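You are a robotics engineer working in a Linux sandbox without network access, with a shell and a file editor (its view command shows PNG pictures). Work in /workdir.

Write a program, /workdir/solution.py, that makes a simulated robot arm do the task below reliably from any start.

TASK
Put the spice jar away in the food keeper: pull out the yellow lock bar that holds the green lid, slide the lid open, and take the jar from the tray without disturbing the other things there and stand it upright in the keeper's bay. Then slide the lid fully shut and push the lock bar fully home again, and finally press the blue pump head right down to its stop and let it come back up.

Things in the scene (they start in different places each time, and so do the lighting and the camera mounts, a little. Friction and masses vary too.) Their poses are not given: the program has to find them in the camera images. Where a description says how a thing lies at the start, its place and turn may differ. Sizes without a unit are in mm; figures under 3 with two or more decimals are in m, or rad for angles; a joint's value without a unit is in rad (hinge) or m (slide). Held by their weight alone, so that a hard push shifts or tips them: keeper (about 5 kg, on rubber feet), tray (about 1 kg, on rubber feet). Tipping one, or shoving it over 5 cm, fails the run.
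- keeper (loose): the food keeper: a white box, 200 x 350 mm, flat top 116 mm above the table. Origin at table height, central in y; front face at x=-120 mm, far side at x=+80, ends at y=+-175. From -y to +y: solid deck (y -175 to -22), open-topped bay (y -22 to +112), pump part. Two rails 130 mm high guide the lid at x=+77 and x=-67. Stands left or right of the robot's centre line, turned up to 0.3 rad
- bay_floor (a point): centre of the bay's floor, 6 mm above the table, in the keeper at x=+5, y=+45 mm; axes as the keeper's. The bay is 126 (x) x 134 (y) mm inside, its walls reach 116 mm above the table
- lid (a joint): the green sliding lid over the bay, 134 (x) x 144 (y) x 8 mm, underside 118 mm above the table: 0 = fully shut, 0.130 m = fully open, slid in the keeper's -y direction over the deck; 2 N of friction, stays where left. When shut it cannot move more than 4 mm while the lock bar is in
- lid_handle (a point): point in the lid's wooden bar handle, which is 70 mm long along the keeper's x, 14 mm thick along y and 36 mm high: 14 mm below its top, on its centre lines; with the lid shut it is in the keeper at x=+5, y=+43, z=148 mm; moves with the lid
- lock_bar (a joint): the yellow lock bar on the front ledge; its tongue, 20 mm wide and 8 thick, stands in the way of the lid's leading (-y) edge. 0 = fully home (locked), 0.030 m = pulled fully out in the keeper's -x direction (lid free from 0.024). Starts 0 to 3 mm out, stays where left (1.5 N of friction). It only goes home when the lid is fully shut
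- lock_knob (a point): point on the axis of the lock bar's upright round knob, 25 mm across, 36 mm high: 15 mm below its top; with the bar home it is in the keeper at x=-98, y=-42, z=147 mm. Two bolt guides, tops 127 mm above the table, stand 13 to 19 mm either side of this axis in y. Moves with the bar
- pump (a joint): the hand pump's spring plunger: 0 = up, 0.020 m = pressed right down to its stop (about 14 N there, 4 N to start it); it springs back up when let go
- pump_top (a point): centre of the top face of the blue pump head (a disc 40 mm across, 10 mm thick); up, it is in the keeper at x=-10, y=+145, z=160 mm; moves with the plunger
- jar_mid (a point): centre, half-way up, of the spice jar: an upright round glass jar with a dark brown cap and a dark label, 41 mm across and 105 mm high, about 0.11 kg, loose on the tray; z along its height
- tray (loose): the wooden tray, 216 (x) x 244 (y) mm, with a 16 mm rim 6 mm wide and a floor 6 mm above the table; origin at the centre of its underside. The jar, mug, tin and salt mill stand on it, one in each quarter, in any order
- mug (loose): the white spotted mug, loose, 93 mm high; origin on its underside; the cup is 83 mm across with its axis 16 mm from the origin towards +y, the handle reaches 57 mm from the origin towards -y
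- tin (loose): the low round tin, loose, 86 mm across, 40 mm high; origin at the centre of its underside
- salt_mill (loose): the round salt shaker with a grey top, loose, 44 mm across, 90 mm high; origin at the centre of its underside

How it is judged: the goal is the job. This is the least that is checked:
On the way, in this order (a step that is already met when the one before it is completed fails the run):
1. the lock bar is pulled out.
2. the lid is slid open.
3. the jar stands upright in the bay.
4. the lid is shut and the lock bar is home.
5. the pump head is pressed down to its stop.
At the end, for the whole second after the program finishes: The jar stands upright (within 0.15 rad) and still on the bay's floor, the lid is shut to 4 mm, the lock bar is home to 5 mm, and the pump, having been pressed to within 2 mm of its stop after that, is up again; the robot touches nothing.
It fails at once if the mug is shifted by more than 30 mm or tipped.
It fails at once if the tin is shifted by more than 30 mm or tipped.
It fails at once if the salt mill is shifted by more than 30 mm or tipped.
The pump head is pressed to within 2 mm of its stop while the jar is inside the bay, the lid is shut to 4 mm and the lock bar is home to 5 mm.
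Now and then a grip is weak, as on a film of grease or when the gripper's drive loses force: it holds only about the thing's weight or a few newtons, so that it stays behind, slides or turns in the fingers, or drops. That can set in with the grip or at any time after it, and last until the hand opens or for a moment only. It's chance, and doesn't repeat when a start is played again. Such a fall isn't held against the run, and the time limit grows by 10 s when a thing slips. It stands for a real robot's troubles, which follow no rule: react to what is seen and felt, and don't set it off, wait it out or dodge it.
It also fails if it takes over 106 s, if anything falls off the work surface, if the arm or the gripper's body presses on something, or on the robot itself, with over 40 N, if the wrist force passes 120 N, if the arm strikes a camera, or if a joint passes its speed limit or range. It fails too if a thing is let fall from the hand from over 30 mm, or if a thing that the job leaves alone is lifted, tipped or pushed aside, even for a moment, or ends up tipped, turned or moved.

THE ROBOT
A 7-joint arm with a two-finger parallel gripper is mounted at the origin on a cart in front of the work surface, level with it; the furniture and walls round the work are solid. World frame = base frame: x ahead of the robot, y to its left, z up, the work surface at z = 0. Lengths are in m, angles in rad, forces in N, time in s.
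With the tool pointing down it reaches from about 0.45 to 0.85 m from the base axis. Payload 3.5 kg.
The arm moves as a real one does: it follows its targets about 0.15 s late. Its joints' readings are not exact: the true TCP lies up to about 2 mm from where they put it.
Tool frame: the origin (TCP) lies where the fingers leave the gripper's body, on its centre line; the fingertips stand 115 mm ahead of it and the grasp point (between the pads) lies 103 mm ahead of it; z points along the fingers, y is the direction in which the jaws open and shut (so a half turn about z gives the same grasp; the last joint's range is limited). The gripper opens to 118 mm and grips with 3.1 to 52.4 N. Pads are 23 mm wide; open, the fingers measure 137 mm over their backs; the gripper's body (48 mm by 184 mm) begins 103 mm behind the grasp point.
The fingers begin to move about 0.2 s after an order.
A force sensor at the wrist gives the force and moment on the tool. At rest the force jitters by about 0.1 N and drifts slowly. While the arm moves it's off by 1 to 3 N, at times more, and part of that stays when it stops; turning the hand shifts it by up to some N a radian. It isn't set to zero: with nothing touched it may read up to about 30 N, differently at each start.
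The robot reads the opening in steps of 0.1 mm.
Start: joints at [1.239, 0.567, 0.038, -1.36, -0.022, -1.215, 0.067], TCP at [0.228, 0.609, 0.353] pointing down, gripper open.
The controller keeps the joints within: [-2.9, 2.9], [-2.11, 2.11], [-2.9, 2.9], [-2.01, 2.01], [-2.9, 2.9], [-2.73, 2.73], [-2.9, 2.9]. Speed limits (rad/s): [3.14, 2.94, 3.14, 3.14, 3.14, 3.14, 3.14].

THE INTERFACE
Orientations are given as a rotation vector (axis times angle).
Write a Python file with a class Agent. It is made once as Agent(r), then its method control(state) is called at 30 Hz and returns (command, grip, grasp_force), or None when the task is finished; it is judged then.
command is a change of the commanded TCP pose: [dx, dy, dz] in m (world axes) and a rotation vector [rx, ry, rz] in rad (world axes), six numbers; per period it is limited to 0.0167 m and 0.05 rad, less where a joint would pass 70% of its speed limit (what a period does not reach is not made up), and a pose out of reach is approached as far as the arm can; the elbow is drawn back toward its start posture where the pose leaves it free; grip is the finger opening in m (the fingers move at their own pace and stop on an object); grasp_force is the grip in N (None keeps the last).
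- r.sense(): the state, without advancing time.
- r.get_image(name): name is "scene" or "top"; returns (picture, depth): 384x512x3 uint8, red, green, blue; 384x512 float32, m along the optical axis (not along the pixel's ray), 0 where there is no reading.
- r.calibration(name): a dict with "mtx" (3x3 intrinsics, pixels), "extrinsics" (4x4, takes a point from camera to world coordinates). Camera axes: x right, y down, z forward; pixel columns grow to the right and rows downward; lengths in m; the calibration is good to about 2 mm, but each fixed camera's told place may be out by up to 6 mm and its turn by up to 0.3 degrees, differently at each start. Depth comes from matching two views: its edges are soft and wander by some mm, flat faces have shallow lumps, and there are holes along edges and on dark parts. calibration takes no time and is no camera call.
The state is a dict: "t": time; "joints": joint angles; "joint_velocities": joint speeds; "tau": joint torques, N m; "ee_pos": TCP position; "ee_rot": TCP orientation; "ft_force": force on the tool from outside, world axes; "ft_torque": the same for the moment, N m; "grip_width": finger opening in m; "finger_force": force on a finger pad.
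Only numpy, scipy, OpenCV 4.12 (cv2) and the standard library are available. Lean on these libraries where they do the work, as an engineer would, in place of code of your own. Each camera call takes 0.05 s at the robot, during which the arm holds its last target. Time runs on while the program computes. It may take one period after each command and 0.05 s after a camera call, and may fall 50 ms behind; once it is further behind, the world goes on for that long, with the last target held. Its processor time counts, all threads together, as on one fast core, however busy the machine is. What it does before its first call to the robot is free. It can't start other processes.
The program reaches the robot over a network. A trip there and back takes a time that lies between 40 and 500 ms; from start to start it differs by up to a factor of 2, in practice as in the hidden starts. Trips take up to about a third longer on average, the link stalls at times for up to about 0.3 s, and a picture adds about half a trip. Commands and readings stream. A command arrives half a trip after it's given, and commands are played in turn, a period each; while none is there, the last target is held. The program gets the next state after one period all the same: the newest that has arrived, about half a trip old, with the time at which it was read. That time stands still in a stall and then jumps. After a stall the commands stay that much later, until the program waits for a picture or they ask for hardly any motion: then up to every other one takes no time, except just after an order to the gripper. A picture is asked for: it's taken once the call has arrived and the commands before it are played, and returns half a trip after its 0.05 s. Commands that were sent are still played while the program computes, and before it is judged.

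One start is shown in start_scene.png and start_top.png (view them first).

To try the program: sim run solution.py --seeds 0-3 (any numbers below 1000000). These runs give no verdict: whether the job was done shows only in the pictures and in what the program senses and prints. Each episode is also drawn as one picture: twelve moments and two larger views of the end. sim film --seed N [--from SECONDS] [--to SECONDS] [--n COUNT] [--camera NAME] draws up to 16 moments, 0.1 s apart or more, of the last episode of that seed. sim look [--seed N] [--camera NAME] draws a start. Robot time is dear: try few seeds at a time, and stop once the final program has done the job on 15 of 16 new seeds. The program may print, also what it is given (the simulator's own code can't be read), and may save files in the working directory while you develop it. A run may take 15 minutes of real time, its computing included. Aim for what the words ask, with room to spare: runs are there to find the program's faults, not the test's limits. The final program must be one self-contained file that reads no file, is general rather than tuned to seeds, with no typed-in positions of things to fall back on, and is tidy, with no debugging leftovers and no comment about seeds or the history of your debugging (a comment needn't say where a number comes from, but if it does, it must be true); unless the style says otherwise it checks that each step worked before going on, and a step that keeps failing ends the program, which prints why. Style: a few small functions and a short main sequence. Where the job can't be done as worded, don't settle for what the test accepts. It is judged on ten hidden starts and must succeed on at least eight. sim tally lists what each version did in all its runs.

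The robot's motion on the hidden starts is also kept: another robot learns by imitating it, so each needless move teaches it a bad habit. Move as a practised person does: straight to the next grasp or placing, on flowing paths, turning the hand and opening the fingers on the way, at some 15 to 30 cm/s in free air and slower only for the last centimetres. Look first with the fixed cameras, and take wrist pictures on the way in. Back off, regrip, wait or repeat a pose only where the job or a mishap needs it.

View /workdir/start_scene.png

View /workdir/start_top.png

```bash
cd /workdir; ls -la; sim --help; sim run --help; nproc; python3 -c "import matplotlib; print(matplotlib.__version__)"
```

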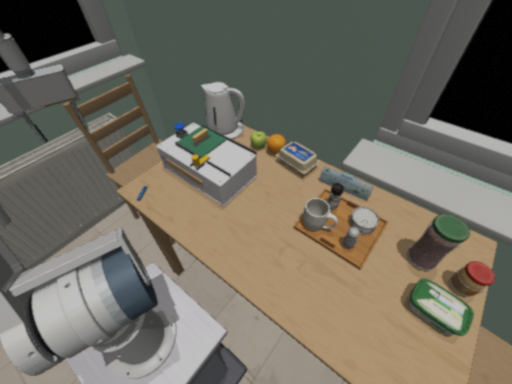

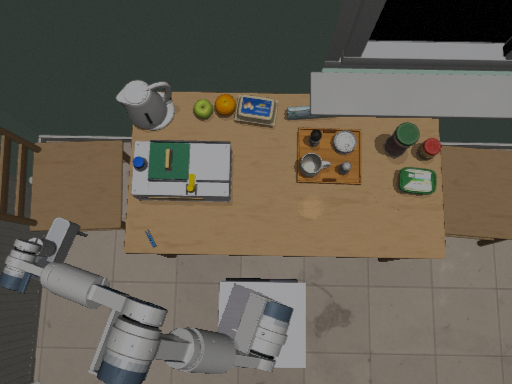

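```text
total 520
drwxr-xr-x  3 agent agent   4096 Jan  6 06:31 .
drwxr-xr-x 23 root  root    4096 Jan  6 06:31 ..
drwxr-xr-x  2 agent agent   4096 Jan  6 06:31 pics
-rw-r--r--  1 agent agent 250744 Jan  1  1970 start_scene.png
-rw-r--r--  1 agent agent 262969 Jan  1  1970 start_top.png
usage: sim [-h] {run,look,film,tally} ...

positional arguments:
  {run,look,film,tally}

options:
  -h, --help            show this help message and exit
usage: sim run [-h] [--seeds SEEDS] [--film] program

positional arguments:
  program

options:
  -h, --help     show this help message and exit
  --seeds SEEDS
  --film
4
Traceback (most recent call last):
  File "<string>", line 1, in <module>
    import matplotlib; print(matplotlib.__version__)
    ^^^^^^^^^^^^^^^^^
ModuleNotFoundError: No module named 'matplotlib'
```

```bash
cd /workdir; sim look --help; sim film --help; sim tally; mkdir -p dev data; cat > dev/cap.py <<'E'
import numpy as np, pickle, time
class Agent:
    def __init__(s,r):
        s.r=r
        d={}
        print(r.sense())
        for n in ('top','scene'):
            d[n]=[r.get_image(n) for _ in range(3)]; d[n+'_cal']=r.calibration(n)
            print(r.sense()['t'])
        d['s']=r.sense()
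        print(d['top_cal'],d['scene_cal'])
        pickle.dump(d,open('/workdir/data/cap_%d.pkl'%(time.time()*1000),'wb'))
    def control(s,st): return None
E
sim run dev/cap.py --seeds 0-5; ls data pics
```

```text
usage: sim look [-h] [--seed SEED] [--camera CAMERA]

options:
  -h, --help       show this help message and exit
  --seed SEED
  --camera CAMERA
usage: sim film [-h] [--seed SEED] [--from START] [--to STOP] [--n N]
                [--camera CAMERA]

options:
  -h, --help       show this help message and exit
  --seed SEED
  --from START
  --to STOP
  --n N
  --camera CAMERA
no runs yet
seed 0: ran (2.89 s)
  peaks (forces smoothed over 0.04 s; joint_speed as a share of its limit): {'wrist_N': 0.1, 'joint_speed': 0.0}
  printed:
    {'t': 0.0, 'joints': array([ 1.23877945,  0.56742556,  0.03864418, -1.36060186, -0.02201305,
           -1.21535236,  0.06703899]), 'joint_velocities': array([-0.00168434, -0.00081967, -0.00141145, -0.0004415 ,  0.00086446,
            0.00254369,  0.00035313]), 'tau': array([-4.73816184e-03, -5.46479811e+01, -1.67197251e+00,  1.18206919e+01,
           -5.84813525e-01, -6.36932526e-03,  4.73101001e-03]), 'ee_pos': array([0.22815545, 0.60849996, 0.35257082]), 'ee_rot': array([ 2.58154583e+00,  1.78900818e+00, -1.81702367e-03]), 'ft_force': array([  4.10732594,   7.93283906, -13.28996468]), 'ft_torque': array([ 0.19490076, -0.24308606, -0.08747436]), 'finger_force': 0.0, 'grip_width': 0.117894}
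    0.7083
    1.5
    {'mtx': array([[494.68727494,   0.        , 258.28034508],
           [  0.        , 494.68727494, 186.38343378],
           [  0.        ,   0.        ,   1.        ]]), 'extrinsics': array([[ 2.57088752e-03, -9.80589759e-01,  1.96053859e-01,
             1.68370971e-01],
           [-9.99994556e-01, -2.92650198e-03, -1.52419518e-03,
             3.74192657e-02],
           [ 2.06836219e-03, -1.96048873e-01, -9.80591944e-01,
             1.81836920e+00],
           [ 0.00000000e+00,  0.00000000e+00,  0.00000000e+00,
             1.00000000e+00]])} {'mtx': array([[263.32089918,   0.        , 256.07964371],
           [  0.        , 263.32089918, 186.40330425],
           [  0.        ,   0.        ,   1.        ]]), 'extrinsics': array([[ 0.61893642, -0.60476656,  0.50117373,  0.06369136],
           [-0.78509985, -0.45754906,  0.41745309, -0.34269825],
           [-0.0231501 , -0.65184834, -0.75799592,  0.74640223],
           [ 0.        ,  0.        ,  0.        ,  1.        ]])}
seed 1: ran (3.18 s, 0.06 s of it while the program computed)
  peaks (forces smoothed over 0.04 s; joint_speed as a share of its limit): {'wrist_N': 0.1, 'joint_speed': 0.0}
  printed:
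    {'t': 0.0, 'joints': array([ 1.23880438,  0.56744841,  0.03860941, -1.36062667, -0.02200601,
           -1.21528642,  0.06698972]), 'joint_velocities': array([-0.00142735, -0.00016701,  0.00194144,  0.00107882,  0.00108506,
            0.00120973,  0.00085662]), 'tau': array([-4.04376893e-03, -5.46428141e+01, -1.66948857e+00,  1.18268426e+01,
           -5.80210878e-01, -4.38485727e-03,  4.65010958e-03]), 'ee_pos': array([0.2281566 , 0.6085046 , 0.35254835]), 'ee_rot': array([ 2.58150942e+00,  1.78906497e+00, -1.78477340e-03]), 'ft_force': array([ 1.19198387, -7.5351152 , -3.42625536]), 'ft_torque': array([-0.07947316,  0.01728541, -0.08818463]), 'finger_force': 0.0, 'grip_width': 0.117894}
    0.9167
    1.7917
    {'mtx': array([[494.68727494,   0.        , 258.28034508],
           [  0.        , 494.68727494, 186.38343378],
           [  0.        ,   0.        ,   1.        ]]), 'extrinsics': array([[-1.90217138e-02, -9.83892336e-01,  1.77747139e-01,
             1.68147201e-01],
           [-9.99818737e-01,  1.85734622e-02, -4.18560145e-03,
             2.67286712e-02],
           [ 8.16801418e-04, -1.77794537e-01, -9.84067292e-01,
             1.81388544e+00],
           [ 0.00000000e+00,  0.00000000e+00,  0.00000000e+00,
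             1.00000000e+00]])} {'mtx': array([[263.32089918,   0.        , 256.07964371],
           [  0.        , 263.32089918, 186.40330425],
           [  0.        ,   0.        ,   1.        ]]), 'extrinsics': array([[ 0.62628585, -0.58474597,  0.51559498,  0.07986246],
           [-0.77958679, -0.46700631,  0.41731228, -0.32431341],
           [-0.00323556, -0.66330782, -0.74833968,  0.74907138],
           [ 0.        ,  0.        ,  0.        ,  1.        ]])}
seed 2: ran (3.48 s)
  peaks (forces smoothed over 0.04 s; joint_speed as a share of its limit): {'wrist_N': 0.1, 'joint_speed': 0.0}
  printed:
    {'t': 0.0, 'joints': array([ 1.23883794,  0.56744926,  0.03862544, -1.36060418, -0.02203313,
           -1.21526641,  0.06700633]), 'joint_velocities': array([ 0.00116857,  0.00053417,  0.00109717, -0.00172269,  0.00086811,
            0.00031302,  0.00031338]), 'tau': array([-4.83137546e-03, -5.46475568e+01, -1.67721097e+00,  1.18206355e+01,
           -5.83397986e-01, -6.01865221e-03, -8.57855413e-04]), 'ee_pos': array([0.22813837, 0.60852706, 0.35255641]), 'ee_rot': array([ 2.58148474e+00,  1.78912327e+00, -1.71660016e-03]), 'ft_force': array([ -0.30674942,  -2.893951  , -11.39777219]), 'ft_torque': array([ 0.10065485,  0.16025889, -0.04519639]), 'finger_force': 0.0, 'grip_width': 0.117894}
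    0.975
    2.0833
    {'mtx': array([[494.68727494,   0.        , 258.28034508],
           [  0.        , 494.68727494, 186.38343378],
           [  0.        ,   0.        ,   1.        ]]), 'extrinsics': array([[-0.02893653, -0.98077383,  0.19299058,  0.15441912],
           [-0.99954731,  0.02998213,  0.00249888,  0.01920411],
           [-0.00823711, -0.1928309 , -0.98119743,  1.84275442],
           [ 0.        ,  0.        ,  0.        ,  1.        ]])} {'mtx': array([[263.32089918,   0.        , 256.07964371],
           [  0.        , 263.32089918, 186.40330425],
           [  0.        ,   0.        ,   1.        ]]), 'extrinsics': array([[ 0.62980862, -0.58851062,  0.50694807,  0.0590264 ],
           [-0.77674947, -0.47815727,  0.40990961, -0.34299822],
           [ 0.00116475, -0.65193625, -0.75827289,  0.7549944 ],
           [ 0.        ,  0.        ,  0.        ,  1.        ]])}
seed 3: ran (2.85 s)
  peaks (forces smoothed over 0.04 s; joint_speed as a share of its limit): {'wrist_N': 0.1, 'joint_speed': 0.0}
  printed:
    {'t': 0.0, 'joints': array([ 1.23881376,  0.56744478,  0.03860054, -1.36060702, -0.02197245,
           -1.21529955,  0.06701419]), 'joint_velocities': array([ 2.51234429e-04,  8.81008256e-04, -3.02817056e-04, -1.31351665e-03,
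            1.66894126e-05, -1.19353175e-03,  8.42018509e-05]), 'tau': array([ 4.14418156e-04, -5.46453503e+01, -1.67451337e+00,  1.18159168e+01,
           -5.83532317e-01, -3.01962902e-03,  5.72847261e-03]), 'ee_pos': array([0.22814931, 0.60850975, 0.35255702]), 'ee_rot': array([ 2.58156248e+00,  1.78903548e+00, -1.79838455e-03]), 'ft_force': array([ 3.7359858 , -0.02578625,  0.32786895]), 'ft_torque': array([-0.00124906, -0.05367902, -0.03273509]), 'finger_force': 0.0, 'grip_width': 0.117894}
    0.7167
    1.4833
    {'mtx': array([[494.68727494,   0.        , 258.28034508],
           [  0.        , 494.68727494, 186.38343378],
           [  0.        ,   0.        ,   1.        ]]), 'extrinsics': array([[-1.22962316e-02, -9.83061146e-01,  1.82864940e-01,
             1.69669434e-01],
           [-9.99918043e-01,  1.27408092e-02,  1.25650434e-03,
             1.87779842e-02],
           [-3.56506790e-03, -1.82834503e-01, -9.83137241e-01,
             1.83767132e+00],
           [ 0.00000000e+00,  0.00000000e+00,  0.00000000e+00,
             1.00000000e+00]])} {'mtx': array([[263.32089918,   0.        , 256.07964371],
           [  0.        , 263.32089918, 186.40330425],
           [  0.        ,   0.        ,   1.        ]]), 'extrinsics': array([[ 0.66755206, -0.55119782,  0.5005549 ,  0.06857938],
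           [-0.74432214, -0.5111297 ,  0.42980342, -0.33132209],
           [ 0.01894176, -0.65949025, -0.75147443,  0.7592584 ],
           [ 0.        ,  0.        ,  0.        ,  1.        ]])}
seed 4: ran (3.48 s)
  peaks (forces smoothed over 0.04 s; joint_speed as a share of its limit): {'wrist_N': 0.1, 'joint_speed': 0.0}
  printed:
    {'t': 0.0, 'joints': array([ 1.23881026,  0.56744946,  0.0386184 , -1.36058703, -0.02200081,
           -1.21530125,  0.06696009]), 'joint_velocities': array([-4.35051745e-04, -8.72249830e-04, -7.62809748e-04, -2.70275617e-05,
            6.90704210e-04, -4.76273079e-04,  7.96453010e-05]), 'tau': array([-2.97712835e-03, -5.46517384e+01, -1.67640154e+00,  1.18215831e+01,
           -5.85882823e-01,  7.83522667e-04, -2.10954662e-03]), 'ee_pos': array([0.22815145, 0.60851887, 0.35256163]), 'ee_rot': array([ 2.58149158e+00,  1.78912991e+00, -1.76463051e-03]), 'ft_force': array([-9.28581972, -0.76685515, -2.81444963]), 'ft_torque': array([ 0.02106645,  0.2820771 , -0.09378757]), 'finger_force': 0.0, 'grip_width': 0.117894}
    1.0083
    2.0833
    {'mtx': array([[494.68727494,   0.        , 258.28034508],
           [  0.        , 494.68727494, 186.38343378],
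           [  0.        ,   0.        ,   1.        ]]), 'extrinsics': array([[-0.06478525, -0.97828966,  0.1968558 ,  0.17033728],
           [-0.99788265,  0.06464818, -0.00712922,  0.0249354 ],
           [-0.00575192, -0.19690086, -0.98040653,  1.81048318],
           [ 0.        ,  0.        ,  0.        ,  1.        ]])} {'mtx': array([[263.32089918,   0.        , 256.07964371],
           [  0.        , 263.32089918, 186.40330425],
           [  0.        ,   0.        ,   1.        ]]), 'extrinsics': array([[ 0.61900817, -0.60585414,  0.49976959,  0.07506754],
           [-0.78538003, -0.47966414,  0.39128062, -0.32051244],
           [ 0.00266256, -0.63471495, -0.77274177,  0.77072631],
           [ 0.        ,  0.        ,  0.        ,  1.        ]])}
seed 5: ran (2.92 s)
  peaks (forces smoothed over 0.04 s; joint_speed as a share of its limit): {'wrist_N': 0.1, 'joint_speed': 0.0}
  printed:
    {'t': 0.0, 'joints': array([ 1.23881564,  0.56742302,  0.03861192, -1.36064503, -0.02199607,
           -1.21533258,  0.06695254]), 'joint_velocities': array([-0.00078892, -0.00164965,  0.0005784 , -0.00046889,  0.00079133,
           -0.00234072, -0.00093927]), 'tau': array([-8.22009509e-04, -5.46529934e+01, -1.67166595e+00,  1.18135385e+01,
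           -5.86815210e-01, -7.30185404e-03,  6.83956119e-03]), 'ee_pos': array([0.2281409 , 0.60849031, 0.35255751]), 'ee_rot': array([ 2.58145319e+00,  1.78911671e+00, -1.84236599e-03]), 'ft_force': array([ 1.83133236, -9.33644086, -1.81976036]), 'ft_torque': array([-0.55679457, -0.18074951,  0.38725652]), 'finger_force': 0.0, 'grip_width': 0.117894}
    0.7833
    1.5333
    {'mtx': array([[494.68727494,   0.        , 258.28034508],
           [  0.        , 494.68727494, 186.38343378],
           [  0.        ,   0.        ,   1.        ]]), 'extrinsics': array([[-0.03340991, -0.97896428,  0.20127773,  0.1447564 ],
           [-0.99943605,  0.03340455, -0.0034242 ,  0.02511993],
           [-0.00337142, -0.20127862, -0.97952823,  1.84049139],
           [ 0.        ,  0.        ,  0.        ,  1.        ]])} {'mtx': array([[263.32089918,   0.        , 256.07964371],
           [  0.        , 263.32089918, 186.40330425],
           [  0.        ,   0.        ,   1.        ]]), 'extrinsics': array([[ 0.6039595 , -0.58905179,  0.53689004,  0.07059411],
           [-0.79696429, -0.43874194,  0.4151547 , -0.31503847],
           [-0.00899144, -0.67861881, -0.73443561,  0.74766921],
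           [ 0.        ,  0.        ,  0.        ,  1.        ]])}
6 run
data:
cap_1799217137657.pkl
cap_1799217137999.pkl
cap_1799217138568.pkl
cap_1799217139136.pkl
cap_1799217152543.pkl
cap_1799217152596.pkl

pics:
```

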